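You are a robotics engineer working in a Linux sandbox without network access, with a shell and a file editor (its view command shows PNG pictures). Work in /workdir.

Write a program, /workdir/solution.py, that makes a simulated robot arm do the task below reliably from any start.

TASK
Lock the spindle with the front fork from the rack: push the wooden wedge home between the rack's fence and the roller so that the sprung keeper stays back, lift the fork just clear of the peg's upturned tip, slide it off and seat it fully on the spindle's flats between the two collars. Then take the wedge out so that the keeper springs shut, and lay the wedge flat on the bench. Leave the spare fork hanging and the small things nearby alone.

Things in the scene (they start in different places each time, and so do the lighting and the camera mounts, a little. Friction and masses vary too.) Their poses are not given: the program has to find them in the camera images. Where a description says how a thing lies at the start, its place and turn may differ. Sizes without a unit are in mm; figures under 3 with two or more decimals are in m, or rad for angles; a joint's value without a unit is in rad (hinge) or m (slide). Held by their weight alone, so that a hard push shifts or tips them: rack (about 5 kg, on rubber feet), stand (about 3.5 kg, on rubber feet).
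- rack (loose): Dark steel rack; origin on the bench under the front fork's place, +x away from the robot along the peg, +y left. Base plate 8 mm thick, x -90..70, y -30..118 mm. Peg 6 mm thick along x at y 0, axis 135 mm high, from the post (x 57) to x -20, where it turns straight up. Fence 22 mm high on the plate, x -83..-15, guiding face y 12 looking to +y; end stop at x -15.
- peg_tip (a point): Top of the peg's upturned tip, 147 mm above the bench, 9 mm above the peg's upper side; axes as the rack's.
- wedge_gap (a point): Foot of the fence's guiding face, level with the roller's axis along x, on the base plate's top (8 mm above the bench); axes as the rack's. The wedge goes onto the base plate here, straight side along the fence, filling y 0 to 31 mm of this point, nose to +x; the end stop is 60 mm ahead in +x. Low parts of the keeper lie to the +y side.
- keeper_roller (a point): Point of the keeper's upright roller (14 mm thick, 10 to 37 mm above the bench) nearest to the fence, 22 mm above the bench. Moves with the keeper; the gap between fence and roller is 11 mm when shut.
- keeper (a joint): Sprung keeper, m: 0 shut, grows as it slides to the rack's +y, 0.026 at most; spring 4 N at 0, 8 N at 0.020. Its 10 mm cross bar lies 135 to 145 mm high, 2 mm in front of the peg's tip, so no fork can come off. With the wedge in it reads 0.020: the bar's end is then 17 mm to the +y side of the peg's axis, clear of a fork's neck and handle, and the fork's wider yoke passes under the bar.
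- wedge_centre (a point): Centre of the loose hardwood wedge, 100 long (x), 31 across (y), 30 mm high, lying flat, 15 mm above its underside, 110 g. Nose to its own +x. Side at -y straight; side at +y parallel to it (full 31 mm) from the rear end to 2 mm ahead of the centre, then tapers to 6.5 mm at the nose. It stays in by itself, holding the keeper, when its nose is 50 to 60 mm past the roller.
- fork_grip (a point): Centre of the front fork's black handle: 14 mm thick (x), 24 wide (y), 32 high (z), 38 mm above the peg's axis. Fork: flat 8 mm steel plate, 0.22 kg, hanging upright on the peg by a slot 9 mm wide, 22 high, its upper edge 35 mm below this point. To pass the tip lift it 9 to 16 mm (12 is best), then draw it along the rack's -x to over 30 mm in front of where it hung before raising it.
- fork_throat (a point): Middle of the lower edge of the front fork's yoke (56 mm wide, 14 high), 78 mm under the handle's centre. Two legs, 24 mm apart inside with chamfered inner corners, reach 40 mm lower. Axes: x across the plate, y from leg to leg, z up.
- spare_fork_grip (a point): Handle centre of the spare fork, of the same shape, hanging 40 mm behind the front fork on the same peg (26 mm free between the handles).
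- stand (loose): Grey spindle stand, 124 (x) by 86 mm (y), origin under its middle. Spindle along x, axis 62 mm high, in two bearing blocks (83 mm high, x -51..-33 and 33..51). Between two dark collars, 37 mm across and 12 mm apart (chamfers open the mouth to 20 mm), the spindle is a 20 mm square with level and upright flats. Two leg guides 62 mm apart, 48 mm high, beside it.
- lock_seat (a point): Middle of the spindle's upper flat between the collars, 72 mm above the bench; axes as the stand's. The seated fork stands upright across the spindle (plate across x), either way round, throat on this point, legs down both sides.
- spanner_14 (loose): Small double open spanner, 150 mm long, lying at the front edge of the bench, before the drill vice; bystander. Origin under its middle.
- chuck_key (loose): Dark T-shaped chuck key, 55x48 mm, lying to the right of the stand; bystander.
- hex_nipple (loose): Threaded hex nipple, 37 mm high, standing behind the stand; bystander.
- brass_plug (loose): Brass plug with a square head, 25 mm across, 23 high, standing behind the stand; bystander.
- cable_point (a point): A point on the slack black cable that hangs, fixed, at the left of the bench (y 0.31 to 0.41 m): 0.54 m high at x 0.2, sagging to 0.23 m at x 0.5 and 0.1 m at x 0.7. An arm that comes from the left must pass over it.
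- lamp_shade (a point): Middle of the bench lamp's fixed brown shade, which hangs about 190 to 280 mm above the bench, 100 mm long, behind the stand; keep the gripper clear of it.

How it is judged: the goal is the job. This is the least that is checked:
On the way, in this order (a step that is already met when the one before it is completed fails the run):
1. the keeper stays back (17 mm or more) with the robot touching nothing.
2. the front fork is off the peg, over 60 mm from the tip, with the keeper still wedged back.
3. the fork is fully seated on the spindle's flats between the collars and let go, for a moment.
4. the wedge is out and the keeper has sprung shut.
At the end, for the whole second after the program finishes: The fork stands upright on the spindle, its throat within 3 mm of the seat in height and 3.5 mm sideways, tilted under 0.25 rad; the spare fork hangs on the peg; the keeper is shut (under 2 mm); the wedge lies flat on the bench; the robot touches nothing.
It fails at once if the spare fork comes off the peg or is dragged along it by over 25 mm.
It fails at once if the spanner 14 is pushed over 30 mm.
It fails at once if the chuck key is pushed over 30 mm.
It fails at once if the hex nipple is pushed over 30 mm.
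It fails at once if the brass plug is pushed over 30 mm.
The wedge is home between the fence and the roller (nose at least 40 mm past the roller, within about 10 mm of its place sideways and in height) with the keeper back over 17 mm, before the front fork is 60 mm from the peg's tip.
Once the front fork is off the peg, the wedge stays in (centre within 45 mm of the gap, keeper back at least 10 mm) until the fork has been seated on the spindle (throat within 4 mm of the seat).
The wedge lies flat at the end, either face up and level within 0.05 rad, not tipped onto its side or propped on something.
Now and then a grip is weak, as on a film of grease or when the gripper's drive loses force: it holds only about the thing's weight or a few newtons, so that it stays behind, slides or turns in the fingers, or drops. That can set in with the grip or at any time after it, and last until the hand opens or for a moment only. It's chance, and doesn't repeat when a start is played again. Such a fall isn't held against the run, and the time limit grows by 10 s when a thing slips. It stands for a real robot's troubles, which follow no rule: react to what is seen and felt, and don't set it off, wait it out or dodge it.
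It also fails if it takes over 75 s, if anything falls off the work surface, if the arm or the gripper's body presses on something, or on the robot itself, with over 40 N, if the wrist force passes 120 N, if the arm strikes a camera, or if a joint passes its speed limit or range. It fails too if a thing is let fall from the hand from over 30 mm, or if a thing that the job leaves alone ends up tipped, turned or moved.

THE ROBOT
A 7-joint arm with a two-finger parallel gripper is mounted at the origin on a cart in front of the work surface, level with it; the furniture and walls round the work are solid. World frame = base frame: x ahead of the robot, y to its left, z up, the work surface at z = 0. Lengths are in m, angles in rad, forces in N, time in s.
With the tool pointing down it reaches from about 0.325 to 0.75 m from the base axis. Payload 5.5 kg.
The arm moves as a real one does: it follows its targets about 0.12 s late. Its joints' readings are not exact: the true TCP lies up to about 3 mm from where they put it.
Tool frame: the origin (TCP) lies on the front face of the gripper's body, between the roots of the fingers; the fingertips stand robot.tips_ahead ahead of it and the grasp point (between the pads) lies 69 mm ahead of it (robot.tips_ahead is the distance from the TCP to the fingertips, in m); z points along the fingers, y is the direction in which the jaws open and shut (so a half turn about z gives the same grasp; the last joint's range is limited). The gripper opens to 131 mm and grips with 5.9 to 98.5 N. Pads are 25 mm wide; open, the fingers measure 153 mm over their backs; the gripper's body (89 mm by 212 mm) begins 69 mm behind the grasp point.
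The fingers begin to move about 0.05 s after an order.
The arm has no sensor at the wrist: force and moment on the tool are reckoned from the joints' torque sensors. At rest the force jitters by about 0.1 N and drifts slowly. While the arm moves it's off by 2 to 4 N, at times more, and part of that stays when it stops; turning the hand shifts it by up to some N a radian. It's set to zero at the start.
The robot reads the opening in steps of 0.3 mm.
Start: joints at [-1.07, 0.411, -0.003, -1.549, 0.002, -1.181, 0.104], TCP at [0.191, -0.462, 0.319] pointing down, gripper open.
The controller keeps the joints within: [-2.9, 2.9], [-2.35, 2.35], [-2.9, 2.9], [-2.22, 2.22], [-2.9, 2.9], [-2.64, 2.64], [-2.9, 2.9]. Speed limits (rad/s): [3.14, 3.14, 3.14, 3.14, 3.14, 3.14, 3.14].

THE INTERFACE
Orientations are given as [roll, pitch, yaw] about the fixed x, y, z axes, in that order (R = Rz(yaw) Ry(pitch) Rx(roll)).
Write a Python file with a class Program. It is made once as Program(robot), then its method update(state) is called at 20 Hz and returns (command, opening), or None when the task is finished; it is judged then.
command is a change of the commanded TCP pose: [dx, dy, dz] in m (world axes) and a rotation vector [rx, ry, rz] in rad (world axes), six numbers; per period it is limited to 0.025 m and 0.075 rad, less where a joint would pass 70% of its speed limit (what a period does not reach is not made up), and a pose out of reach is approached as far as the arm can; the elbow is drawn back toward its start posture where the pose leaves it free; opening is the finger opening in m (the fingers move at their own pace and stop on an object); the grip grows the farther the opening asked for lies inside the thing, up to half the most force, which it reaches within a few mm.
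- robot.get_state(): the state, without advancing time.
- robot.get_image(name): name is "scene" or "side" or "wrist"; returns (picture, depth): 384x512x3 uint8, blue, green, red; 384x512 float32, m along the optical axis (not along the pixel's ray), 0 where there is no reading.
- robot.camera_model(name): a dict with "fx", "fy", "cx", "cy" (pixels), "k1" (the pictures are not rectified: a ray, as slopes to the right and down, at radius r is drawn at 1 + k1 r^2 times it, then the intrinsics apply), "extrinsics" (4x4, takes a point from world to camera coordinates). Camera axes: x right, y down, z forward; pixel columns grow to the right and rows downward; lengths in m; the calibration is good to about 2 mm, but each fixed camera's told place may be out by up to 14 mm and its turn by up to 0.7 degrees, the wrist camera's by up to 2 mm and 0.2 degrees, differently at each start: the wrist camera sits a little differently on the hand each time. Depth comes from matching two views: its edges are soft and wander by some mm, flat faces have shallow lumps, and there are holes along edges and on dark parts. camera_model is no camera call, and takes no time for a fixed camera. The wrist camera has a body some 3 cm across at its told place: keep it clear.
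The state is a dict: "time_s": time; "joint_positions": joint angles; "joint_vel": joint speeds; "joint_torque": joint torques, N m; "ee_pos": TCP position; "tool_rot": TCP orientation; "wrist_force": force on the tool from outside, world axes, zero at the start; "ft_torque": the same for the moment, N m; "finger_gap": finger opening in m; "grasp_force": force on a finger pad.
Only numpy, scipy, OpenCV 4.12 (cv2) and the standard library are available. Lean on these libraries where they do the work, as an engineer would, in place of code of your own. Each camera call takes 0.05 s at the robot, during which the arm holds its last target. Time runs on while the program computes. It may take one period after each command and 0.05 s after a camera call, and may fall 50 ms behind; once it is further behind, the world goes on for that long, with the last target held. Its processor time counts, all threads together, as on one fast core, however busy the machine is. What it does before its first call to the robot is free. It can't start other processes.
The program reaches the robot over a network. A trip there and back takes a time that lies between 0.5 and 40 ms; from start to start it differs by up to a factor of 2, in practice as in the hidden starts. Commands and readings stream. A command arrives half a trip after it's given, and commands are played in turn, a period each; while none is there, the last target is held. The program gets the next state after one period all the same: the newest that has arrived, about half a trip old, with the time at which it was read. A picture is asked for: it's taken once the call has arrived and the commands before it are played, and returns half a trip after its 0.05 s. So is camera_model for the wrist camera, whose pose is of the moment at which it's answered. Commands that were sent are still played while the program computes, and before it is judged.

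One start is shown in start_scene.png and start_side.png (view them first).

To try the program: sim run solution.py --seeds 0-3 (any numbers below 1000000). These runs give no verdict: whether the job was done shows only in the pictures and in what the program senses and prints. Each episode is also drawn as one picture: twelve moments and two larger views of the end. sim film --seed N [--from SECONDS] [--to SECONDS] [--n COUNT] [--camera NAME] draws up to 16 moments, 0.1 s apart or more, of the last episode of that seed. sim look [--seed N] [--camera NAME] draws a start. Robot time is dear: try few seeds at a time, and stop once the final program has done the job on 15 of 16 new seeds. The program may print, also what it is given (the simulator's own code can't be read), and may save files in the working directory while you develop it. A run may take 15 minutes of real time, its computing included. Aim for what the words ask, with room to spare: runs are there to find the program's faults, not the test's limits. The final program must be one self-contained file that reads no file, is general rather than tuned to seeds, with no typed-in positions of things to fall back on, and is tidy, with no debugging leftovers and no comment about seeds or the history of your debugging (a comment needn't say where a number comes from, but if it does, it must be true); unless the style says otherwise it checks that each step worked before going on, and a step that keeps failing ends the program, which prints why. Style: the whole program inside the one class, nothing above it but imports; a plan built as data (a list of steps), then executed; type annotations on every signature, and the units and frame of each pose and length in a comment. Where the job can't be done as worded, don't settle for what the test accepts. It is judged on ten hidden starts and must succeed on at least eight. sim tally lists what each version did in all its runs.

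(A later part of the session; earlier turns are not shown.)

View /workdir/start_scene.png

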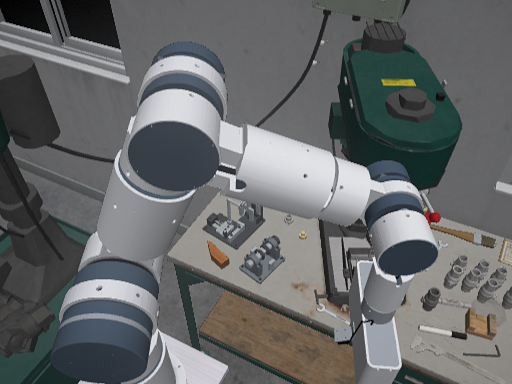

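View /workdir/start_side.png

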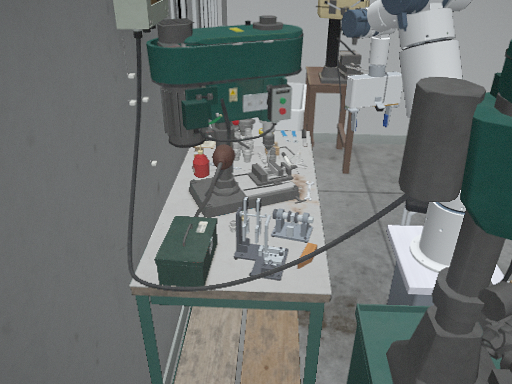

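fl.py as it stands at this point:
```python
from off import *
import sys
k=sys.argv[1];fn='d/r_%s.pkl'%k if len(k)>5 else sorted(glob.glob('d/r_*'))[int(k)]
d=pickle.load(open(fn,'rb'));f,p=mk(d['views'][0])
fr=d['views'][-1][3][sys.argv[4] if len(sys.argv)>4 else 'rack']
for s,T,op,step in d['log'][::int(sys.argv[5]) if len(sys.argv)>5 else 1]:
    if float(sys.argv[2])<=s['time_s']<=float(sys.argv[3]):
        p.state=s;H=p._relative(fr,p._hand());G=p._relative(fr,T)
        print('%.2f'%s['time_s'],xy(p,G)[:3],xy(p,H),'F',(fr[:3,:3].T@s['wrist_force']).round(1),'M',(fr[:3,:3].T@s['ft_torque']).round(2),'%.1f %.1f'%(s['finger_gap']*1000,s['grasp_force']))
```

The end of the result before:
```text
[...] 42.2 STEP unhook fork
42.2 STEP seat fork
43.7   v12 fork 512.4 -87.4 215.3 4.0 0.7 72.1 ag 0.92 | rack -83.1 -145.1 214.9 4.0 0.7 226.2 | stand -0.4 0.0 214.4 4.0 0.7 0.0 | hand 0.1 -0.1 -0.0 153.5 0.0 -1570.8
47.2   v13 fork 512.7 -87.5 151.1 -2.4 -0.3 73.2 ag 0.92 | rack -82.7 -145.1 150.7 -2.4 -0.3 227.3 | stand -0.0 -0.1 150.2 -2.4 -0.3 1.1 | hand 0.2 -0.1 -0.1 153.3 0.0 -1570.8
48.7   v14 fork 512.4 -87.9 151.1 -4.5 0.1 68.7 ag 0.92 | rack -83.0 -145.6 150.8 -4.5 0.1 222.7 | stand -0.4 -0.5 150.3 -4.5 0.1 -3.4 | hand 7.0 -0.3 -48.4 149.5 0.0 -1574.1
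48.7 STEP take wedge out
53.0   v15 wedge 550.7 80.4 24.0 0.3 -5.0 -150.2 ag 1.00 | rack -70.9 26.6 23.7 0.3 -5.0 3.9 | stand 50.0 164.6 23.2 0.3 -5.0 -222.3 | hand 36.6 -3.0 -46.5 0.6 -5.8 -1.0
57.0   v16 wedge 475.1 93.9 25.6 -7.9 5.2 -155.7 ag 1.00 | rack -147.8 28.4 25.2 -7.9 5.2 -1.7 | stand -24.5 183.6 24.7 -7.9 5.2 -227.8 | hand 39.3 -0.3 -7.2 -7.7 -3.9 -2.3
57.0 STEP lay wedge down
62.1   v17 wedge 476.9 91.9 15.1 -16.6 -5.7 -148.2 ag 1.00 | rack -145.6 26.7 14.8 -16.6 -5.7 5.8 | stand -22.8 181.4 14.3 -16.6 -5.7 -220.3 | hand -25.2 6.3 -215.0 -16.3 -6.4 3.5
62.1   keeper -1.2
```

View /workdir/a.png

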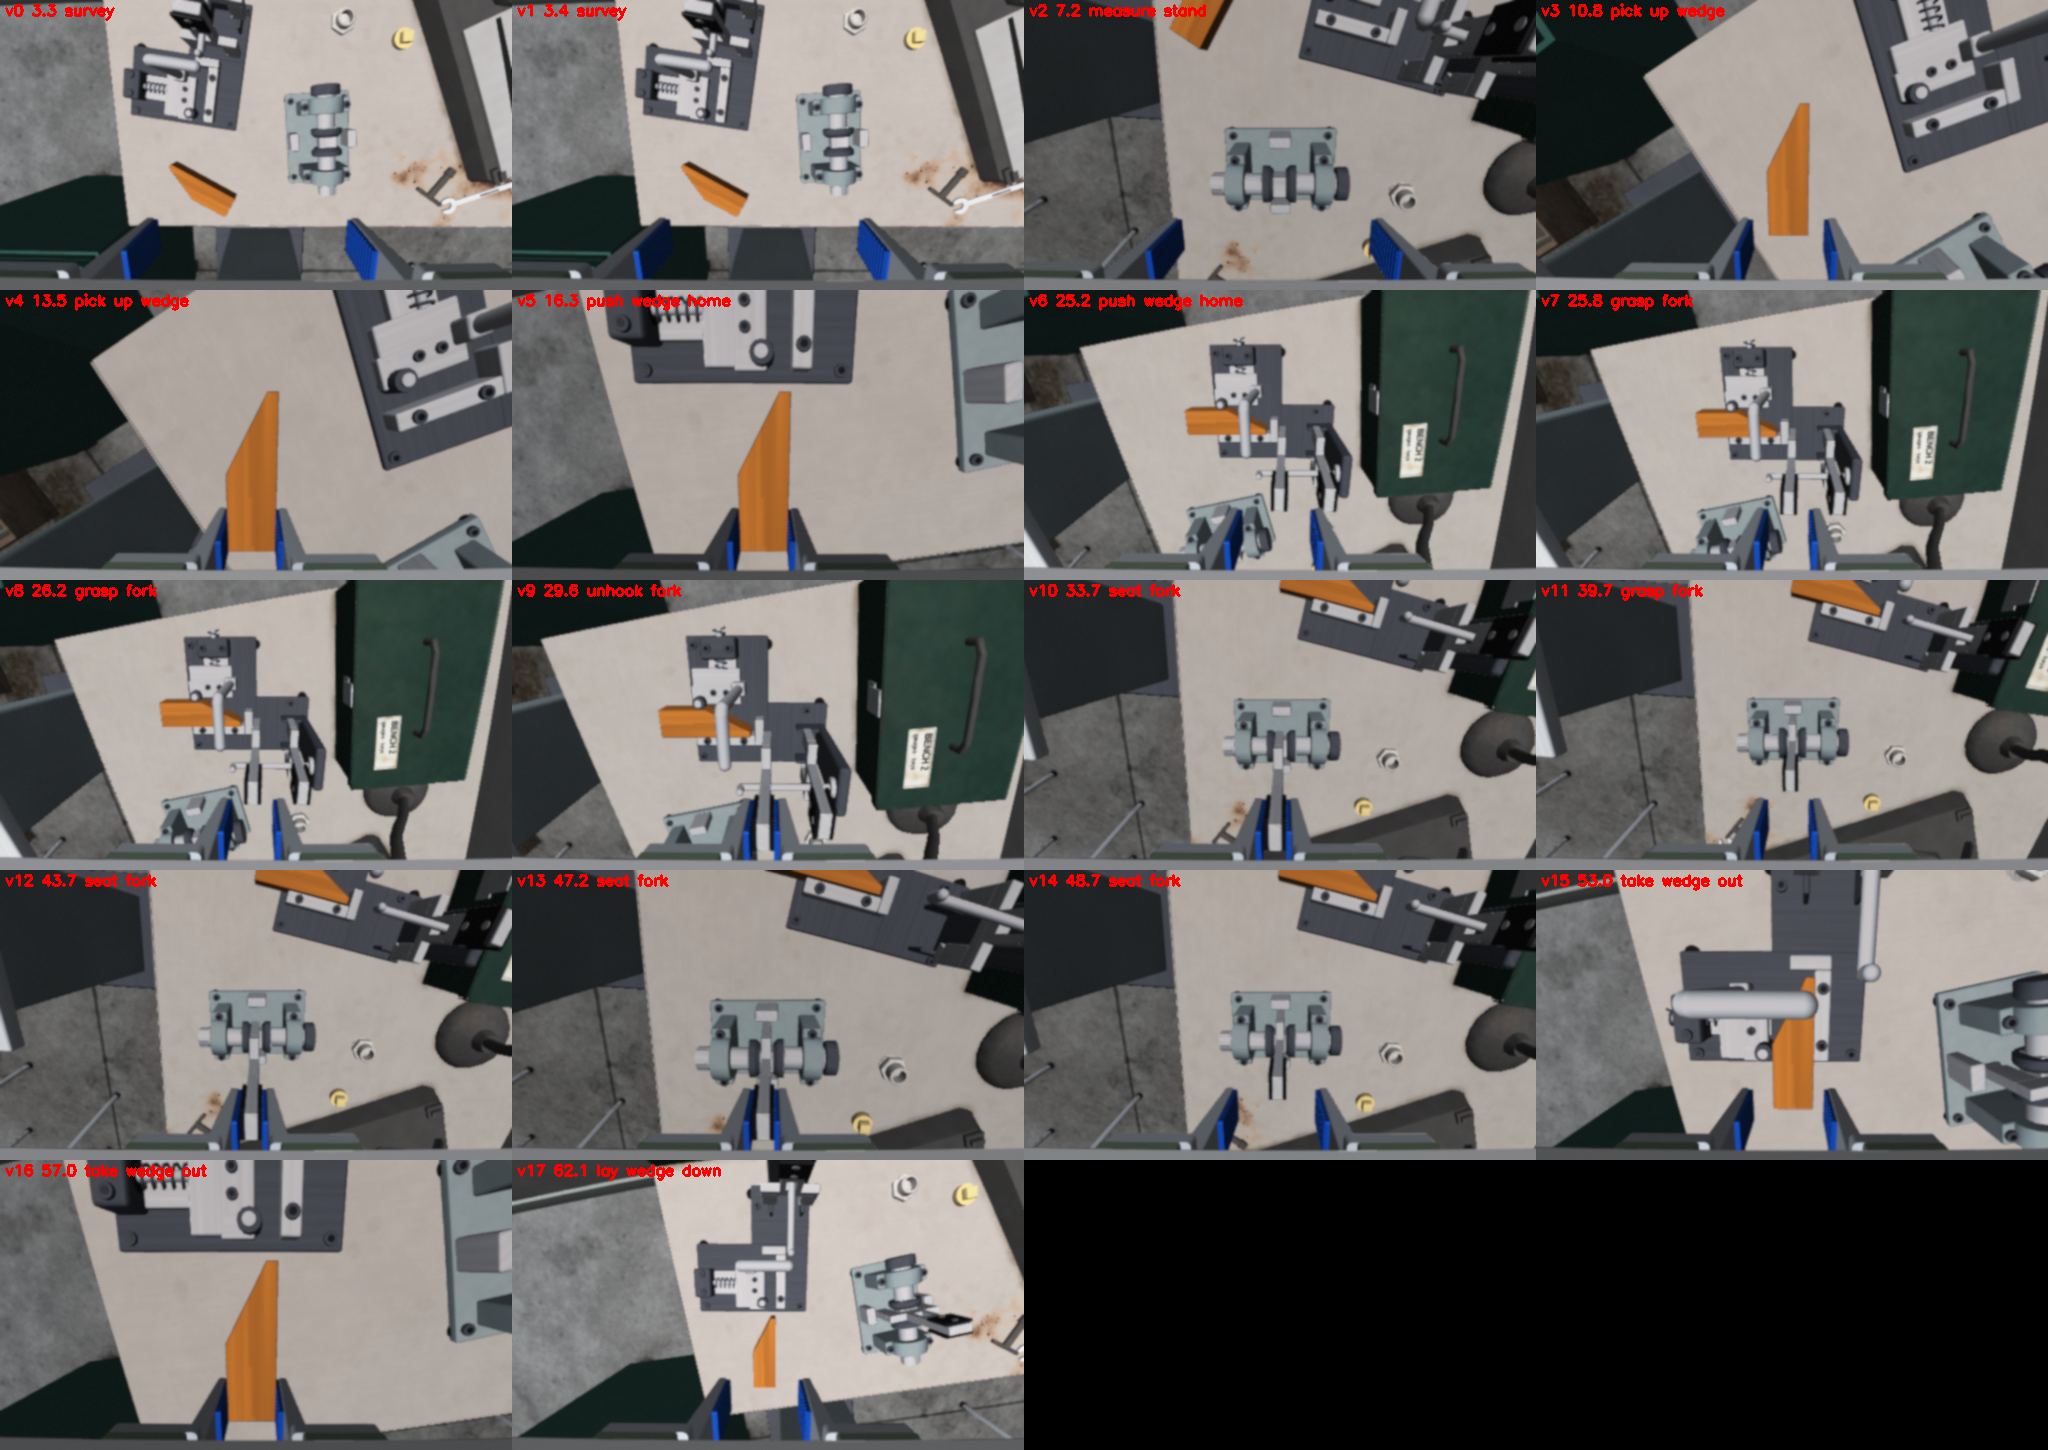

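```bash
cd /workdir; python3 fl.py -1 16.3 22.6 rack 2; echo; python3 fl.py -1 27.6 31.9 rack 2; echo; python3 fl.py -1 33.6 37.6 stand 2; echo;  python3 fl.py -1 54 59.5 rack 2
cat > t6.py <<'E'
from off import *
d=pickle.load(open(sorted(glob.glob('d/r_*'))[-1],'rb'));ims=[]
for k in (6,7,8,9,10,11,13,14):
    V=d['views'][k];f,p=mk(V);p.camera_shift=V[3]['shift'];v=p._look()
    for n in('rack','stand','held','fork'): setattr(p,n,V[3][n])
    try:
        if k in (9,10,13): p._check_held_fork(v)
        else: p.fork=p._find_loose_fork(v)
    except RuntimeError as e: print(e)
    print(k,xy(p,p._relative(v.hand,p.rough)),xy(p,p._relative(v.hand,p.fork)),p.bleed);ims.append(draw(p,5,(110,70)))
sheet(ims,4,'a.png')
E
python3 t6.py
```

View /workdir/a.png

```text
16.37 [-185.3   28.1   36.5] [-186.3   28.2   36.4   -0.2    0.8    2.8] F [ 0.3  0.2 -0.8] M [0.02 0.05 0.04] 30.7 49.2
16.47 [-184.8   28.    36.5] [-185.9   28.1   36.4   -0.4    0.3    3.8] F [ 0.7  0.4 -0.7] M [-0.02  0.08  0.07] 30.7 49.2
16.57 [-184.8   28.    36.5] [-185.3   28.1   36.3   -0.3   -0.4    5. ] F [-0.   0.9 -0.4] M [-0.05  0.02 -0.  ] 30.7 49.2
16.67 [-184.8   28.    36.5] [-185.    28.1   36.4   -0.2   -0.8    5.3] F [-0.4  0.6 -0.9] M [-0.02  0.02 -0.03] 30.7 49.2
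16.77 [-184.    28.    36.5] [-185.    28.    36.4   -0.2   -0.9    5.5] F [-0.5  0.3 -1. ] M [ 0.    0.02 -0.04] 30.7 49.2
16.87 [-181.6   28.    36.5] [-184.8   28.2   36.4   -0.2   -0.7    5.7] F [-1.  -0.1 -1.1] M [ 0.03  0.02 -0.05] 30.7 49.2
16.97 [-178.    28.    36.5] [-183.8   27.9   36.3   -0.5   -0.3    5.8] F [-0.3 -0.2 -0.8] M [ 0.06  0.   -0.02] 30.7 49.2
17.07 [-173.8   28.    36.5] [-182.4   26.7   35.6   -1.6    0.7    4.9] F [-1.7 -0.1 -2.2] M [-0.    0.13 -0.05] 30.7 49.2
17.17 [-169.6   28.    36.5] [-177.1   27.6   36.8    0.3   -2.2    5.1] F [-2.4 -0.1 -2. ] M [ 0.1  -0.06 -0.16] 30.7 49.2
17.27 [-166.    28.    36.5] [-171.8   28.4   37.9    1.9   -4.4    5.2] F [-0.9  0.  -1.7] M [ 0.07 -0.   -0.06] 30.7 49.2
17.37 [-163.6   28.    36.5] [-167.1   28.7   38.6    2.7   -5.7    5.2] F [-1.7  0.6 -0.7] M [ 0.02 -0.07 -0.15] 30.7 49.2
17.47 [-162.8   28.    36.5] [-164.6   28.4   37.8    1.7   -3.8    5.1] F [-0.5  0.5 -3. ] M [ 0.14 -0.   -0.03] 30.7 49.2
17.57 [-162.4   28.    36.5] [-163.2   28.2   37.     0.8   -2.3    5.2] F [-1.2  0.3 -1.5] M [ 0.03 -0.04 -0.11] 30.7 49.2
17.67 [-161.1   27.9   36.5] [-162.9   28.1   36.5    0.1   -1.3    5.7] F [-1.   0.1 -1. ] M [ 0.01 -0.01 -0.07] 30.7 49.2
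17.77 [-159.    27.9   36.5] [-162.5   28.    36.1   -0.5   -0.2    5.9] F [-1.4  0.6 -0.5] M [-0.04 -0.02 -0.11] 30.7 49.2
17.87 [-156.1   27.8   36.5] [-161.    27.9   35.9   -0.7    0.3    6. ] F [-2.1 -0.  -1. ] M [ 0.02 -0.03 -0.15] 30.7 49.2
17.97 [-152.6   27.7   36.5] [-159.1   27.6   36.1   -1.     1.1    4.9] F [-2.7 -0.6 -0.3] M [-0.36  0.49 -0.16] 30.7 49.2
18.07 [-148.6   27.6   36.5] [-157.4   26.9   36.4   -1.4    3.7    4.1] F [-9. -1.  2.] M [-0.35  1.95 -0.19] 30.7 49.2
18.17 [-144.1   27.4   36.5] [-155.5   26.9   36.    -1.7    7.3    4.3] F [-10.5   0.4   1.2] M [-0.28  2.47 -0.12] 30.7 49.2
18.27 [-139.4   27.3   36.5] [-151.9   26.8   35.7   -1.9    8.5    4.8] F [-11.9   0.8   0.5] M [-0.23  2.65 -0.13] 30.7 49.2
18.37 [-134.6   27.1   36.5] [-148.1   26.8   35.4   -2.    10.     5.2] F [-15.8   1.1   0.3] M [-0.08  2.85 -0.3 ] 30.7 49.2
18.47 [-129.8   27.    36.5] [-144.    26.7   35.2   -2.1   11.3    5.5] F [-16.3   0.5  -0.2] M [ 0.15  3.2  -0.17] 30.7 49.2
18.57 [-125.2   26.9   36.5] [-139.9   26.7   35.    -2.1   12.7    6. ] F [-16.6   2.2  -0.9] M [ 0.28  3.54 -0.07] 30.7 49.2
18.67 [-120.9   26.7   36.5] [-135.7   26.7   34.8   -2.1   13.9    6.3] F [-15.9  -0.1  -0. ] M [0.47 3.92 0.13] 30.7 49.2
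18.77 [-117.1   26.6   36.5] [-131.8   26.7   34.6   -2.1   15.     6.6] F [-19.4   3.3  -0.8] M [ 0.53  4.07 -0.04] 30.7 49.2
18.87 [-114.    26.5   36.5] [-128.2   26.6   34.4   -2.1   16.     6.8] F [-19.1   3.    0.6] M [0.57 4.34 0.08] 30.7 49.2
18.97 [-111.5   26.5   36.5] [-125.    26.6   34.2   -2.2   16.8    7.1] F [-21.3   4.1  -0.3] M [ 0.71  4.43 -0.02] 30.7 49.2
19.07 [-109.8   26.4   36.5] [-122.4   26.5   34.1   -2.2   17.5    7.2] F [-21.4   2.5  -0.6] M [0.88 4.6  0.04] 30.7 49.2
19.17 [-108.9   26.4   36.5] [-119.9   26.6   34.1   -2.    16.9    7.2] F [-20.5   4.3  -1.8] M [ 0.79  4.33 -0.01] 30.7 49.2
19.27 [-108.8   26.4   36.4] [-117.7   26.6   34.2   -1.8   15.3    6.9] F [-17.7   2.9  -1.4] M [ 0.61  3.88 -0.01] 30.7 49.2
19.37 [-108.8   26.3   35.7] [-115.6   26.6   34.5   -1.5   12.6    6.6] F [-13.4   3.1  -1.3] M [0.9  3.16 0.03] 30.7 49.2
19.47 [-108.8   26.3   34.6] [-115.    26.7   34.3   -1.7   12.4    6.6] F [-12.1   4.1   0.3] M [0.87 2.97 0.07] 30.7 49.2
19.57 [-108.8   26.2   33.3] [-114.5   26.6   34.1   -1.9   12.3    6.7] F [-13.9   3.3   0.8] M [ 0.63  2.8  -0.08] 30.7 49.2
19.67 [-108.8   26.2   32.4] [-113.2   26.7   33.7   -1.4    9.9    6.3] F [-13.1   0.6  -0.7] M [ 0.3   2.68 -0.1 ] 30.7 49.2
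19.77 [-108.8   26.2   32. ] [-111.7   26.7   33.3   -1.1    7.4    6.1] F [-10.5   0.    1. ] M [0.04 2.51 0.01] 30.7 49.2
19.87 [-108.8   26.2   32. ] [-111.    26.7   32.8   -0.9    6.     6. ] F [-11.4   0.1   2.6] M [ 0.1   2.24 -0.1 ] 30.7 49.2
19.97 [-108.8   26.2   32. ] [-110.6   26.7   32.5   -0.9    5.4    6. ] F [-9.8  1.6  3.3] M [ 0.14  2.12 -0.02] 30.7 49.2
20.07 [-108.8   26.2   32. ] [-110.4   26.7   32.1   -1.1    5.3    6.2] F [-10.    0.6   4.4] M [ 0.26  1.91 -0.07] 30.7 49.2
20.17 [-108.8   26.2   32. ] [-110.2   26.7   31.8   -1.2    5.     6.2] F [-10.2   0.6   5.2] M [ 0.31  1.72 -0.11] 30.7 49.2
20.27 [-108.8   26.2   32. ] [-110.    26.7   31.6   -1.3    4.9    6.4] F [-9.7  1.2  5.8] M [ 0.38  1.6  -0.11] 30.7 49.2
20.37 [-108.8   26.2   32. ] [-110.    26.7   31.3   -1.5    5.1    6.2] F [-10.1   1.2   8.7] M [ 0.47  1.61 -0.1 ] 30.7 49.2
20.47 [-108.8   26.2   32. ] [-110.    26.7   31.1   -1.8    5.5    6.5] F [-10.6   1.6  13.4] M [ 0.57  1.73 -0.06] 30.7 49.2
20.57 [-108.8   26.2   32. ] [-110.    26.7   31.    -2.     5.7    6. ] F [-11.7   2.1  18.8] M [ 0.73  1.86 -0.12] 30.7 49.2
20.67 [-108.8   26.2   32. ] [-110.    26.6   30.9   -2.3    6.     5.9] F [-11.9   2.7  22.5] M [ 0.84  1.94 -0.13] 30.7 49.3
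20.77 [-108.8   26.2   32. ] [-109.9   26.6   30.8   -2.5    6.     5.5] F [-11.9   2.4  22.9] M [ 0.77  1.98 -0.2 ] 30.7 49.3
20.87 [-108.8   26.2   32. ] [-110.    26.6   30.8   -2.4    6.     5.5] F [-11.9   2.1  22.1] M [ 0.74  1.97 -0.2 ] 30.7 49.3
20.97 [-108.8   26.2   32. ] [-108.2   26.3   29.9   -2.     2.1    6.3] F [-1.3  0.7  0.1] M [-0.12 -0.01 -0.08] 43.0 0.0
21.07 [-108.8   26.2   32. ] [-108.8   26.1   29.9   -1.8    2.4    5.9] F [-1.5  2.7 -0.5] M [-0.09 -0.01 -0.1 ] 46.6 0.0
21.17 [-108.8   26.2   32. ] [-108.9   26.1   30.7   -1.3    1.1    5.8] F [-1.3  0.8  0.1] M [-0.   -0.05 -0.09] 46.9 0.0
21.27 [-109.1   26.2   34.3] [-108.8   26.3   31.4   -0.6   -0.1    5.9] F [-1.1  0.9 -0.1] M [ 0.   -0.04 -0.09] 47.1 0.0
21.37 [-109.9   26.2   40.6] [-108.9   26.3   32.2   -0.2   -0.7    5.7] F [-0.2  0.6 -1.7] M [0.07 0.02 0.01] 47.1 0.0
21.47 [-111.    26.2   49.6] [-108.7   26.6   36.     0.6   -2.7    5.6] F [-0.4  0.2 -0.6] M [ 0.05 -0.03 -0.03] 47.1 0.0
21.57 [-112.2   26.2   59.1] [-109.9   25.9   43.6    0.3   -1.6    4.6] F [ 0.3 -0.4 -2. ] M [0.16 0.01 0.03] 47.1 0.0
21.67 [-113.2   26.2   67. ] [-110.7   25.8   53.1    1.1   -2.2    3.9] F [ 0.1  1.4 -0. ] M [-0.    0.01  0.01] 47.1 0.0
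21.77 [-113.8   26.1   71.4] [-112.    25.5   62.1    1.3   -2.1    3.2] F [ 0.3 -0.1 -1.3] M [0.12 0.01 0.02] 47.1 0.0
21.87 [-113.9   26.1   73.2] [-113.2   26.1   68.7    1.4   -1.9    4.6] F [ 0.8 -1.3 -1.2] M [0.23 0.04 0.09] 47.1 0.0
21.97 [-113.9   26.1   82.6] [-114.    26.    71.7    0.5   -1.2    4.9] F [ 1.  -0.9 -0.5] M [0.13 0.02 0.07] 47.1 0.0
22.07 [-113.9   26.1  100.2] [-116.7   24.6   75.    -2.5    4.6    4.5] F [ 2.5 -0.3 -3. ] M [0.18 0.07 0.19] 47.1 0.0
22.17 [-113.9   26.1  123.9] [-117.5   24.1   86.8   -3.6    6.9    4.3] F [-0.4  0.8 -2.3] M [ 0.09 -0.   -0.03] 47.1 0.0
22.27 [-113.9   26.1  150.8] [-116.5   24.4  107.    -2.9    4.7    4.4] F [ 0.7  0.7 -0.3] M [-0.01  0.03  0.05] 47.1 0.0
22.37 [-113.9   26.1  177.8] [-116.2   24.3  132.    -2.9    3.6    3.9] F [ 0.9 -0.3 -0.9] M [0.09 0.03 0.07] 47.1 0.0
22.47 [-113.9   26.1  201.5] [-115.8   24.2  159.3   -2.9    1.8    4. ] F [-0.8 -1.1 -1.5] M [ 0.16 -0.05 -0.05] 47.1 0.0
22.57 [-113.9   26.1  219.1] [-115.8   25.7  185.4   -1.9    0.3    6.5] F [-0.2 -1.2 -1.5] M [ 0.25 -0.   -0.  ] 47.1 0.0

27.64 [ -0.7  -0.1 175.7] [  -0.9    0.   182.8   -5.4  149.9 1538.4] F [-1.2  0.9  2.4] M [ 0.16 -0.19  0.08] 27.9 0.0
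27.74 [ -0.7  -0.1 173.5] [  -1.     0.   177.9   -5.2  149.9 1538.9] F [-2.   1.8  0.7] M [ 0.14 -0.1   0.14] 27.9 0.0
27.84 [ -0.7  -0.1 173.3] [  -1.    -0.   174.6   -5.2  150.  1538.4] F [-3.1 -0.7  0.6] M [ 0.24 -0.15 -0.06] 27.9 0.0
27.94 [ -0.7  -0.1 173.3] [  -0.9   -0.   173.3   -5.6  149.9 1537.7] F [-2.6  0.2  1.1] M [ 0.2  -0.14  0.03] 27.9 0.0
28.04 [ -0.7  -0.1 173.3] [  -1.    -0.1  173.2   -5.9  149.9 1536.8] F [-1.5  0.8  0.7] M [ 0.16 -0.06  0.07] 27.9 0.0
28.14 [ -0.7  -0.1 173.3] [  -1.4   -0.2  173.    -5.4  150.3 1536. ] F [-0.9  1.6  1.5] M [ 0.14 -0.08  0.13] 23.0 0.0
28.24 [ -0.7  -0.1 173.3] [  -1.5   -0.4  172.8   -5.3  150.5 1535.8] F [-1.4  1.3  3. ] M [ 0.23 -0.31  0.1 ] 13.7 49.2
28.34 [ -0.7  -0.1 173.3] [  -1.6   -0.4  172.7   -5.2  150.6 1536.6] F [-0.3  1.4  4.3] M [ 0.24 -0.48  0.11] 13.7 49.2
28.44 [ -0.7  -0.1 173.3] [  -1.6   -0.3  172.7   -5.2  150.6 1537. ] F [-0.4  1.   4.2] M [ 0.18 -0.38  0.09] 13.7 49.2
28.54 [ -0.7  -0.1 173.4] [  -1.5   -0.4  172.7   -5.1  150.4 1536.9] F [-1.1  0.3  4. ] M [ 0.09 -0.1   0.03] 13.7 49.2
28.64 [ -0.7  -0.1 174.3] [  -1.4   -0.3  172.7   -4.9  150.4 1537. ] F [-1.5 -0.1  3.9] M [0.01 0.1  0.01] 13.7 49.2
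28.74 [ -0.7  -0.1 175.9] [  -1.3   -0.2  172.9   -4.9  150.  1538.5] F [-1.9 -0.8  1.1] M [-0.04  0.2  -0.01] 13.7 49.2
28.84 [ -0.7  -0.1 178.1] [  -0.6    0.7  173.5   -5.5  148.5 1542.4] F [-1.   0.3  0.1] M [ 0.31 -0.18  0.01] 13.7 49.2
28.94 [ -0.7  -0.1 180.4] [  -1.1    0.2  174.7   -2.6  150.  1547.5] F [-2.1  0.8 -2.1] M [ 0.24 -0.04  0.07] 13.7 49.2
29.04 [ -0.7  -0.1 182.6] [  -1.4   -0.3  175.8    0.5  151.5 1553.6] F [-2.2  0.3 -2.9] M [0.26 0.03 0.04] 13.7 49.2
29.14 [ -0.7  -0.1 184.3] [  -1.8   -0.7  177.6    3.   152.6 1559.8] F [-1.6 -0.7 -2.4] M [ 0.29  0.01 -0.03] 13.7 49.2
29.24 [ -0.7  -0.1 185.1] [  -1.2   -0.7  181.2    1.2  152.3 1564.9] F [-3.4 -0.5 -2.2] M [ 0.31 -0.06 -0.03] 13.7 49.2
29.34 [ -0.7  -0.1 185.3] [  -0.7   -0.7  183.8   -0.2  151.9 1568.3] F [-2.7  1.  -3.6] M [0.2  0.06 0.12] 13.7 49.2
29.44 [ -0.7  -0.1 185.3] [  -0.9   -0.3  184.7    0.2  150.9 1570.1] F [-3.3  0.2 -1.6] M [ 0.28 -0.1   0.02] 13.7 49.2
29.54 [ -0.9  -0.1 185.3] [  -0.9   -0.2  184.7    0.5  150.3 1570.8] F [-3.2 -0.2 -2.3] M [ 0.28 -0.06 -0.02] 13.7 49.2
29.70 [ -2.5  -0.1 185.2] [  -0.9    1.   184.9    0.5  149.1 1572.3] F [-1.7 -0.1 -2.5] M [ 0.33  0.01 -0.02] 13.7 49.2
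29.80 [ -5.6  -0.1 185.2] [  -1.4    0.7  185.2    0.4  149.7 1571.5] F [-2.4 -0.9 -2.4] M [ 0.32 -0.04 -0.05] 13.7 49.2
29.90 [-10.   -0.2 185.2] [  -2.5    0.3  186.6   -1.8  150.1 1570.6] F [-2.6 -0.2 -3. ] M [0.24 0.   0.02] 13.7 49.2
30.00 [-15.4  -0.2 185.1] [  -6.8    0.2  185.9   -0.5  150.7 1572.3] F [-1.8 -0.5 -1.7] M [ 0.3  -0.05 -0.03] 13.7 49.2
30.10 [-21.6  -0.2 185.1] [ -11.9    0.2  185.5   -0.   151.4 1573.1] F [ 0.3  0.7 -3. ] M [0.25 0.11 0.07] 13.7 49.2
30.20 [-28.   -0.3 185. ] [ -17.6    0.1  185.5   -0.3  152.1 1572.5] F [-0.4  1.  -1.7] M [0.23 0.01 0.09] 13.7 49.2
30.30 [-34.3  -0.3 185. ] [ -23.9    0.1  185.4   -0.3  152.8 1572.3] F [-0.9  0.3 -1.8] M [ 0.26 -0.02  0.03] 13.7 49.2
30.40 [-40.1  -0.4 184.9] [ -30.3    0.   185.3   -0.4  153.4 1571.9] F [-1.2  0.5 -2.3] M [0.25 0.03 0.05] 13.7 49.2
30.50 [-45.1  -0.4 184.9] [ -36.4   -0.   185.3   -0.4  154.2 1571.8] F [-1.8  0.4 -3.1] M [0.26 0.08 0.05] 13.7 49.2
30.60 [-48.9  -0.4 184.8] [ -41.9   -0.   185.2   -0.4  154.7 1571.6] F [-1.7  0.1 -1.6] M [ 0.29 -0.03  0.01] 13.7 49.2
30.70 [-51.2  -0.4 184.8] [ -46.5   -0.1  185.1   -0.4  155.2 1571.5] F [-0.5  0.7 -2.8] M [0.26 0.12 0.06] 13.7 49.2
30.80 [-52.1  -0.4 184.8] [ -49.7   -0.2  185.    -0.4  155.5 1571.5] F [-0.3  0.9 -2.4] M [0.25 0.12 0.08] 13.7 49.2
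30.90 [-52.1  -0.4 186.3] [ -51.5   -0.3  184.9   -0.3  155.9 1571.3] F [-0.7 -0.2 -1.3] M [0.28 0.01 0.  ] 13.7 49.2
31.00 [-52.1  -0.4 190.5] [ -52.    -0.3  185.1   -0.4  155.7 1571. ] F [-0.6 -0.8 -1.7] M [ 0.33 -0.01 -0.04] 13.7 49.2
31.10 [-52.1  -0.4 196.6] [ -52.6   -0.4  186.3    0.1  155.7 1570.1] F [-0.1  0.2 -2.8] M [ 0.36 -0.06  0.01] 13.7 49.2
31.20 [-52.1  -0.4 203.3] [ -54.1   -1.3  190.8    3.6  157.5 1569.7] F [-0.8  0.3 -3.9] M [0.27 0.16 0.04] 13.7 49.2
31.30 [-52.1  -0.4 209.4] [ -52.7   -1.   198.4    0.2  156.8 1569.6] F [-0.9  1.  -2.8] M [0.26 0.04 0.09] 13.7 49.2
31.40 [-52.1  -0.4 213.6] [ -52.3   -1.2  205.5   -1.1  157.  1569.3] F [-2.2  2.3 -3.1] M [0.19 0.05 0.19] 13.7 49.2
31.50 [-52.1  -0.4 215.1] [ -52.1   -1.3  211.2   -1.6  157.2 1569.2] F [-0.9  0.2 -3.8] M [0.28 0.19 0.04] 13.7 49.2
31.60 [-52.7  -3.4 215.1] [ -52.    -1.4  214.4   -1.7  157.2 1569.4] F [-1.9  0.8 -3.6] M [0.25 0.12 0.09] 13.7 49.2
31.70 [-54.5 -11.9 215.1] [ -52.3   -1.2  215.    -0.8  156.6 1573.7] F [-2.4  0.7 -3. ] M [0.25 0.06 0.06] 13.7 49.2
31.80 [-57.3 -25.4 215.1] [ -52.8   -2.9  216.    -1.1  154.1 1587.1] F [-1.4  3.2 -2.8] M [0.3  0.09 0.19] 13.7 49.2
31.90 [-61.  -42.8 215.1] [ -55.7  -12.   214.8    0.8  152.9 1605.4] F [-2.2  2.4 -2.5] M [0.38 0.02 0.11] 13.7 49.2

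33.60 [ -0.1  -0.3 214.5] [  -1.6   -0.2  213.8    2.3  155.7 1571.3] F [-2.5  1.6 -1.2] M [ 0.24 -0.07  0.11] 13.7 49.2
33.76 [ -0.1  -0.3 213.7] [  -0.7   -0.2  214.2    0.8  155.9 1571.3] F [-2.3 -0.2 -0.9] M [ 0.29 -0.13  0.  ] 13.7 49.2
33.86 [ -0.1  -0.3 211.5] [  -0.3   -0.2  214.1   -0.1  156.  1571.2] F [-2.8 -0.4 -1.2] M [ 0.31 -0.12 -0.02] 13.7 49.2
33.96 [ -0.1  -0.2 208.4] [   0.5   -0.2  213.2   -1.7  156.1 1571. ] F [-1.5 -1.1 -2.3] M [ 0.33  0.05 -0.06] 13.7 49.2
34.06 [ -0.1  -0.2 205.4] [   2.2   -0.2  211.6   -4.6  156.6 1571.5] F [-0.8  0.8 -1.2] M [ 0.25 -0.04  0.07] 13.7 49.2
34.16 [ -0.1  -0.1 203.2] [   2.    -0.1  208.4   -3.8  156.9 1572.6] F [-3.2 -0.1 -2.7] M [ 0.3  -0.03 -0.  ] 13.7 49.2
34.26 [ -0.1  -0.1 202.3] [   0.7    0.   204.9   -1.   157.  1572.8] F [-1.6  0.3 -2.2] M [ 0.29 -0.    0.04] 13.7 49.2
34.36 [ -0.1  -0.1 202.3] [   0.3    0.   202.9   -0.3  157.3 1572.5] F [-2.   1.2 -1.5] M [ 0.25 -0.08  0.1 ] 13.7 49.2
34.46 [ -0.1  -0.1 202.3] [   0.1   -0.   202.5   -0.3  157.4 1571.8] F [-0.6  0.8 -1.3] M [ 0.26 -0.02  0.07] 13.7 49.2
34.56 [ -0.1  -0.1 201.7] [   0.1   -0.   202.5   -0.7  157.4 1571.4] F [-0.9  0.7 -1.5] M [ 0.27 -0.02  0.06] 13.7 49.2
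34.66 [ -0.1  -0.1 199.9] [   0.1   -0.   202.3   -1.   157.4 1570.9] F [-1.8  1.3 -1.5] M [ 0.24 -0.04  0.1 ] 13.7 49.2
34.76 [ -0.1  -0.1 196.9] [   0.1    0.   201.2   -1.1  157.4 1570.9] F [-2.2  0.9 -1.7] M [ 0.26 -0.03  0.08] 13.7 49.2
34.86 [ -0.1  -0.1 192.9] [  -0.1   -0.   198.8   -0.6  157.4 1571.2] F [-1.9 -0.2 -0.5] M [ 0.31 -0.13 -0.  ] 13.7 49.2
34.96 [ -0.1  -0.1 188.1] [  -0.1   -0.   195.4   -0.4  157.4 1571.7] F [-1.7  1.3 -1.3] M [ 0.25 -0.07  0.11] 13.7 49.2
35.06 [ -0.1  -0.1 182.8] [  -0.1    0.   191.    -0.2  157.3 1571.5] F [-2.2  0.  -1. ] M [ 0.28 -0.11  0.01] 13.7 49.2
35.16 [ -0.1  -0.1 177. ] [  -0.2    0.   186.     0.   157.3 1571.4] F [-2.8  0.5 -1.2] M [ 0.27 -0.12  0.04] 13.7 49.2
35.26 [ -0.1  -0.1 171.3] [  -0.2   -0.   180.5    0.   157.4 1571.4] F [ 0.4  1.  -0.4] M [ 0.25 -0.06  0.09] 13.7 49.2
35.36 [ -0.1  -0.1 165.7] [  -0.2    0.1  174.7    0.1  157.3 1571.4] F [-2.  -0.2 -2. ] M [ 0.31 -0.04 -0.01] 13.7 49.2
35.46 [ -0.1  -0.1 160.6] [  -0.2    0.   169.1    0.2  157.3 1571.4] F [-2.9  2.  -1.2] M [ 0.21 -0.13  0.17] 13.7 49.2
35.56 [ -0.1  -0.1 156.2] [  -0.3    0.1  163.6    0.3  157.3 1571.4] F [-2.   0.4 -1.9] M [ 0.28 -0.03  0.05] 13.7 49.2
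35.66 [ -0.1  -0.1 152.7] [  -0.3   -0.   158.8    0.3  157.3 1571.2] F [-0.2  0.8 -1. ] M [ 0.27 -0.05  0.07] 13.7 49.2
35.76 [ -0.1  -0.1 150.2] [  -0.3   -0.   154.8    0.3  157.3 1571.3] F [-1.   1.7 -1.5] M [ 0.21 -0.05  0.16] 13.7 49.2
35.86 [ -0.1  -0.1 149. ] [  -0.3    0.   151.7    0.2  157.4 1571.4] F [-0.9  0.4 -1.1] M [ 0.28 -0.05  0.05] 13.7 49.2
35.96 [ -0.1  -0.1 148.8] [  -0.3   -0.   149.7    0.3  157.5 1571.2] F [-1.4  1.5  5. ] M [0.27 0.01 0.01] 13.7 49.2
36.06 [ -0.1  -0.1 148.8] [  -0.1   -0.1  149.7   -0.2  157.9 1571.2] F [-3.8  3.4  9.8] M [0.49 0.66 0.03] 13.7 49.3
36.16 [ -0.1  -0.1 148.8] [  -0.1   -0.1  149.7   -0.6  157.9 1570.7] F [-4.5  3.8  9.8] M [0.51 0.64 0.05] 13.7 49.3
36.26 [ -0.1  -0.1 148.8] [  -0.1   -0.1  149.7   -0.8  157.9 1570.2] F [-4.3  3.7 10.6] M [0.55 0.58 0.04] 13.7 49.3
36.36 [ -0.1  -0.1 148.8] [  -0.2   -0.1  149.7   -1.   157.9 1569.8] F [-4.4  3.8 11.1] M [0.53 0.5  0.07] 13.7 49.3
36.46 [ -0.1  -0.1 148.8] [  -0.3   -0.2  149.6   -0.9  158.  1569.3] F [-4.5  3.7 12.1] M [0.53 0.38 0.06] 13.7 49.2
36.56 [ -0.1  -0.1 148.8] [  -0.2   -0.2  149.7   -1.2  158.1 1569. ] F [-4.2  3.8 12.4] M [0.54 0.32 0.06] 13.7 49.2
36.66 [ -0.1  -0.1 148.8] [  -0.3   -0.2  149.7   -1.3  158.1 1568.5] F [-3.9  3.5 13. ] M [0.54 0.27 0.05] 13.7 49.2
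36.76 [ -0.4  -0.2 150.7] [  -0.4   -0.2  149.6   -1.3  158.1 1568.2] F [-3.4  3.7 13.4] M [0.54 0.19 0.07] 13.7 49.2
36.86 [ -0.4  -0.2 150.7] [  -0.4   -0.1  149.7   -1.5  158.6 1568.3] F [-1.8  2.7  9. ] M [ 0.44 -0.16  0.12] 13.7 49.2
36.96 [ -0.4  -0.2 150.7] [  -0.5    0.   149.7   -1.6  158.9 1568.2] F [-0.9  1.9  6.6] M [ 0.4  -0.4   0.11] 13.7 49.2
37.06 [ -0.4  -0.2 150.5] [  -0.6    0.1  149.7   -1.8  158.9 1567.7] F [-0.5  1.9  5.3] M [ 0.36 -0.56  0.13] 13.7 49.2
37.16 [ -0.4  -0.2 149.5] [  -0.6    0.   149.8   -1.9  158.8 1567.1] F [0.3 1.7 4.2] M [ 0.31 -0.66  0.16] 13.7 49.2
37.26 [ -0.4  -0.2 149.3] [  -0.6    0.   149.8   -2.1  158.6 1567.3] F [1.4 2.4 3.3] M [ 0.28 -0.79  0.22] 13.7 49.3
37.36 [ -0.4  -0.2 149.3] [  -0.7   -0.   149.7   -1.8  158.7 1567.8] F [1.1 3.  6.6] M [ 0.35 -0.83  0.23] 13.7 49.3
37.46 [ -0.4  -0.2 149.3] [  -0.7   -0.1  149.7   -1.7  158.9 1568. ] F [ 1.   3.8 10. ] M [ 0.42 -0.81  0.25] 13.7 49.3
37.56 [ -0.4  -0.2 149.3] [  -2.4   -0.1  148.9    1.9  158.7 1568. ] F [-3.2  1.8  1.3] M [ 0.17 -0.03  0.11] 18.9 0.0

54.05 [-109.9   26.5   32. ] [-110.3   26.5   37.2   -0.3    1.2    4.2] F [-0.7  0.2  1.9] M [-0.13 -0.01 -0.05] 49.0 0.0
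54.15 [-109.9   26.5   31.7] [-110.4   26.5   33.3   -0.4    1.4    4.2] F [-1.3 -0.9  1.6] M [-0.07 -0.04 -0.08] 49.0 0.0
54.25 [-109.9   26.5   31.7] [-110.4   26.5   31.7   -0.4    1.2    4.2] F [-0.8  0.8  0.6] M [-0.07 -0.01 -0.06] 49.0 0.0
54.35 [-109.9   26.5   31.7] [-110.1   26.5   31.4   -0.4    0.7    4.3] F [-0.2  0.3  1.2] M [-0.06 -0.   -0.02] 49.0 0.0
54.45 [-109.9   26.5   31.7] [-110.4   26.5   31.    -0.6    1.4    4.3] F [0.2 0.3 1.1] M [-0.07  0.03  0.02] 43.8 0.0
54.55 [-109.9   26.5   31.7] [-110.7   26.6   30.7   -0.7    2.3    4.1] F [-0.6  0.7  4.4] M [0.24 0.29 0.05] 30.7 49.3
54.65 [-109.9   26.5   31.7] [-110.8   26.5   30.6   -1.     2.7    4.4] F [-1.5  1.1  9.8] M [0.32 0.41 0.03] 30.7 49.3
54.75 [-109.9   26.5   31.7] [-110.8   26.5   30.5   -1.2    3.     4.4] F [-3.3  1.4 15.1] M [0.52 0.59 0.01] 30.7 49.3
54.85 [-110.    26.5   31.7] [-110.8   26.5   30.5   -1.5    3.3    4.7] F [-4.5  2.1 20.3] M [ 0.63  0.77 -0.01] 30.7 49.3
54.95 [-110.2   26.8   32. ] [-110.8   26.5   30.4   -1.7    3.6    4.7] F [-6.1  2.1 25.6] M [0.72 1.06 0.  ] 30.7 49.3
55.05 [-110.4   27.4   32.5] [-110.8   26.5   30.4   -1.8    4.     4.2] F [-7.   1.2 24.8] M [ 0.46  1.24 -0.  ] 30.7 49.3
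55.15 [-110.7   27.8   32.9] [-110.8   26.5   30.5   -1.8    4.7    3.3] F [-5.7 -0.1 22.8] M [0.21 0.85 0.02] 30.7 49.3
55.25 [-110.8   28.    33. ] [-110.8   26.7   30.5   -2.     6.     2.8] F [-1.2  0.2 19.3] M [ 0.15 -0.2   0.07] 30.7 49.3
55.35 [-111.7   28.    33. ] [-110.8   26.7   30.5   -2.1    7.     2.2] F [ 0.8  0.4 16.8] M [ 0.09 -0.8   0.08] 30.7 49.3
55.45 [-114.3   28.    33. ] [-110.8   26.7   30.6   -2.1    7.2    1.5] F [ 1.5 -0.9 12.2] M [-0.14 -0.94  0.06] 30.7 49.3
55.55 [-118.5   28.1   33. ] [-110.9   26.8   30.8   -1.7    6.4   -0.3] F [ 7.1 -1.6  0.8] M [-0.27 -1.87  0.02] 30.7 49.2
55.65 [-124.2   28.1   33. ] [-111.4   26.7   31.     0.1    2.3   -1. ] F [12.3  2.7 -3.1] M [ 0.5  -2.8   0.09] 30.7 49.2
55.75 [-131.    28.1   33. ] [-115.1   26.7   31.3    0.2    1.    -0.2] F [13.   0.9 -0.4] M [ 0.14 -2.74  0.09] 30.7 49.2
55.85 [-138.6   28.2   33. ] [-123.5   26.7   30.7   -2.     6.3    3.1] F [ 7.1 -1.6  4.8] M [-0.56 -1.85  0.02] 30.7 49.2
55.95 [-146.7   28.2   33. ] [-131.1   26.8   30.7   -2.2    7.9    2.2] F [ 7.  -4.7  5.5] M [-1.27 -1.61 -0.18] 30.7 49.3
56.05 [-155.    28.3   33. ] [-139.2   26.8   30.7   -2.3    8.5    2.2] F [ 4.3 -5.5  3.7] M [-1.02 -1.55 -0.29] 30.7 49.3
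56.15 [-162.9   28.3   33. ] [-147.6   26.8   30.7   -2.4    9.2    1.9] F [ 5.7 -2.8  3.1] M [-1.14 -1.3  -0.18] 30.7 49.3
56.25 [-170.1   28.4   33. ] [-155.9   27.1   30.7   -2.3    9.6    2.2] F [ 5.8 -3.5  2.7] M [-0.95 -1.19 -0.11] 30.7 49.3
56.35 [-176.4   28.4   33. ] [-163.6   28.4   30.7   -0.8    9.2    5.3] F [ 4.2 -0.3  2.4] M [-0.07 -1.12  0.04] 30.7 49.3
56.45 [-181.4   28.5   33. ] [-172.    28.8   31.1   -0.3   11.     3.5] F [3.1 1.4 0. ] M [ 0.04 -0.56  0.11] 30.7 49.3
56.55 [-184.8   28.5   33. ] [-179.2   28.5   31.6   -1.1   12.5    2.4] F [ 1.7  0.1 -0.7] M [-0.    0.06  0.14] 30.7 49.2
56.65 [-186.6   28.5   33. ] [-183.7   28.6   32.    -1.    11.8    2.1] F [ 1.6  1.2 -1.1] M [-0.    0.12  0.14] 30.7 49.2
56.75 [-186.8   28.5   33. ] [-186.    28.8   32.5   -0.5   10.2    1.8] F [ 0.4 -1.  -1.6] M [0.13 0.07 0.06] 30.7 49.2
56.85 [-186.8   28.5   33. ] [-187.    28.8   32.7   -0.3    9.6    1.3] F [ 1.2 -1.1 -2.2] M [0.15 0.09 0.11] 30.7 49.2
56.95 [-186.8   28.4   32.9] [-186.9   28.7   32.8   -0.2    9.1    0.8] F [ 1.5 -0.9 -2.6] M [0.17 0.07 0.12] 30.7 49.2
57.11 [-186.5   28.    32.6] [-186.9   28.6   32.8   -0.2    8.8    0.5] F [ 1.5 -0.3 -2.3] M [0.15 0.08 0.11] 30.7 49.2
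57.21 [-186.3   27.7   32.3] [-186.7   28.3   32.6    0.1    7.3    0.1] F [ 1.3 -0.6 -2.4] M [0.17 0.07 0.12] 30.7 49.2
57.31 [-186.3   27.7   31.9] [-186.6   28.    32.3    0.1    5.5   -0.2] F [ 0.9 -0.9 -1.4] M [0.08 0.07 0.09] 30.7 49.2
57.41 [-186.3   27.7   30.6] [-186.5   28.    32.2    0.3    4.5   -0.1] F [ 0.4 -0.2 -1.8] M [0.08 0.05 0.03] 30.7 49.2
57.51 [-186.3   27.7   28.7] [-186.    28.2   32.1    1.     2.7    0.9] F [ 0.4  0.5 -0.8] M [-0.01  0.06  0.03] 30.7 49.2
57.61 [-186.3   27.7   26.5] [-185.    28.5   32.     2.2   -0.1    1.8] F [-1.5  0.6 -2. ] M [ 0.07 -0.02 -0.1 ] 30.7 49.2
57.71 [-186.3   27.7   24.4] [-184.5   28.5   30.5    2.1   -1.5    2.5] F [-0.3  1.7  0.1] M [-0.09 -0.01 -0.04] 30.7 49.2
57.81 [-186.3   27.7   22.8] [-185.4   27.7   27.5   -0.1    0.7    3. ] F [0.1 1.3 1. ] M [-0.22  0.07  0.02] 30.7 49.3
57.91 [-186.3   27.7   21.9] [-186.    27.4   24.8   -1.     2.3    2.6] F [-0.2 -0.1  0.5] M [-0.09  0.05  0.  ] 30.7 49.3
58.01 [-186.3   27.7   21.8] [-186.2   27.1   23.1   -1.8    2.9    2.6] F [-3.  -0.8  0.5] M [-0.09 -0.08 -0.2 ] 30.7 49.2
58.11 [-186.3   27.7   21.8] [-186.3   27.    22.4   -1.9    3.4    2.6] F [-3.1  1.3  4.3] M [ 0.01  0.07 -0.14] 30.7 49.3
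58.21 [-186.3   27.7   21.8] [-186.3   27.    22.4   -1.5    3.6    2.4] F [-3.5 -0.   7.4] M [-0.35  0.25 -0.1 ] 30.7 49.3
58.31 [-186.3   27.7   21.8] [-186.3   27.    22.3   -1.4    3.9    2.4] F [-4.   0.   8.8] M [-0.23  0.36 -0.07] 30.7 49.3
58.41 [-186.3   27.7   21.8] [-186.3   27.    22.4   -1.3    3.8    2.5] F [-3.9  0.1  8.8] M [-0.24  0.38 -0.1 ] 30.7 49.2
58.51 [-186.3   27.7   21.8] [-186.3   27.    22.4   -1.3    3.7    2.6] F [-4.   0.1  8.9] M [-0.24  0.37 -0.11] 30.7 49.3
58.61 [-186.3   27.7   21.8] [-186.3   27.    22.4   -1.3    3.8    2.5] F [-4.   0.2  9. ] M [-0.24  0.39 -0.11] 30.7 49.3
58.71 [-186.3   27.7   21.8] [-186.3   27.    22.3   -1.4    3.9    2.7] F [-4.   0.2  9.1] M [-0.24  0.38 -0.11] 30.7 49.3
58.81 [-186.3   27.7   21.8] [-186.3   27.    22.3   -1.3    3.8    2.6] F [-4.1  0.2  9. ] M [-0.25  0.38 -0.11] 30.7 49.3
58.91 [-186.3   27.7   21.8] [-186.3   27.    22.4   -1.3    3.8    2.5] F [-3.9  0.1  9. ] M [-0.29  0.35 -0.09] 30.7 49.3
59.01 [-186.3   27.7   21.8] [-186.3   27.    22.4   -1.1    3.7    2.3] F [-3.3 -0.4  8.7] M [-0.38  0.27 -0.08] 30.7 49.3
59.11 [-186.3   27.7   21.8] [-186.1   27.4   22.1   -0.6    3.3    2.5] F [-1.1  2.1 -0.1] M [-0.02 -0.07 -0.1 ] 35.9 0.0
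59.21 [-186.3   27.7   21.8] [-186.1   27.3   22.    -0.8    3.3    2.3] F [-1.4  2.1  0.1] M [-0.06 -0.08 -0.13] 45.5 0.0
59.31 [-186.3   27.7   21.8] [-186.3   27.5   21.8   -0.4    3.8    2. ] F [-1.4  1.8  2.4] M [-0.22 -0.03 -0.12] 46.9 0.0
59.41 [-186.3   27.7   22.4] [-186.6   27.9   21.6   -0.1    4.3    2.7] F [0.2 0.3 1.5] M [-0.1   0.06  0.03] 46.9 0.0
6 [    8.8    -0.7   -56.9   164.9   -32.6 -1530.3] [   10.8    -1.4   -56.6   154.3    -0.7 -1607.6] 0.009896374532297397
only 34% of the fork's edges fit the picture
7 [    6.3     8.5   -43.7   198.6    79.5 -2018.7] [    6.      0.4   -55.7   150.5     0.7 -1574.2] -0.456120149367555
8 [    6.6     1.    -56.3   168.1   -21.4 -1552.7] [    8.3     0.4   -56.    151.2    -1.1 -1603.5] -0.004998208751101356
9 [   -1.7     0.      0.1   175.1     0.  -1570.8] [    0.2    -0.1     0.5   155.4     0.  -1570.8] -0.017090053914381526
10 [   -1.7    -0.1     0.4   174.7     0.  -1570.8] [    0.     -0.1     0.7   156.8     0.  -1570.8] -0.03622699497126499
11 [    9.4    -0.1   -79.2   176.6   -67.2 -1425.3] [   11.4    -0.    -78.8   152.1     0.6 -1572.2] -0.07483643368463581
13 [   -1.5    -0.1    -0.4   178.3     0.  -1570.8] [    0.2    -0.1    -0.1   153.3     0.  -1570.8] -0.05484347185731669
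14 [    5.3    -0.3   -48.7   169.    -49.1 -1476. ] [    7.     -0.3   -48.4   149.5     0.  -1574.1] -0.08165442408200961
```

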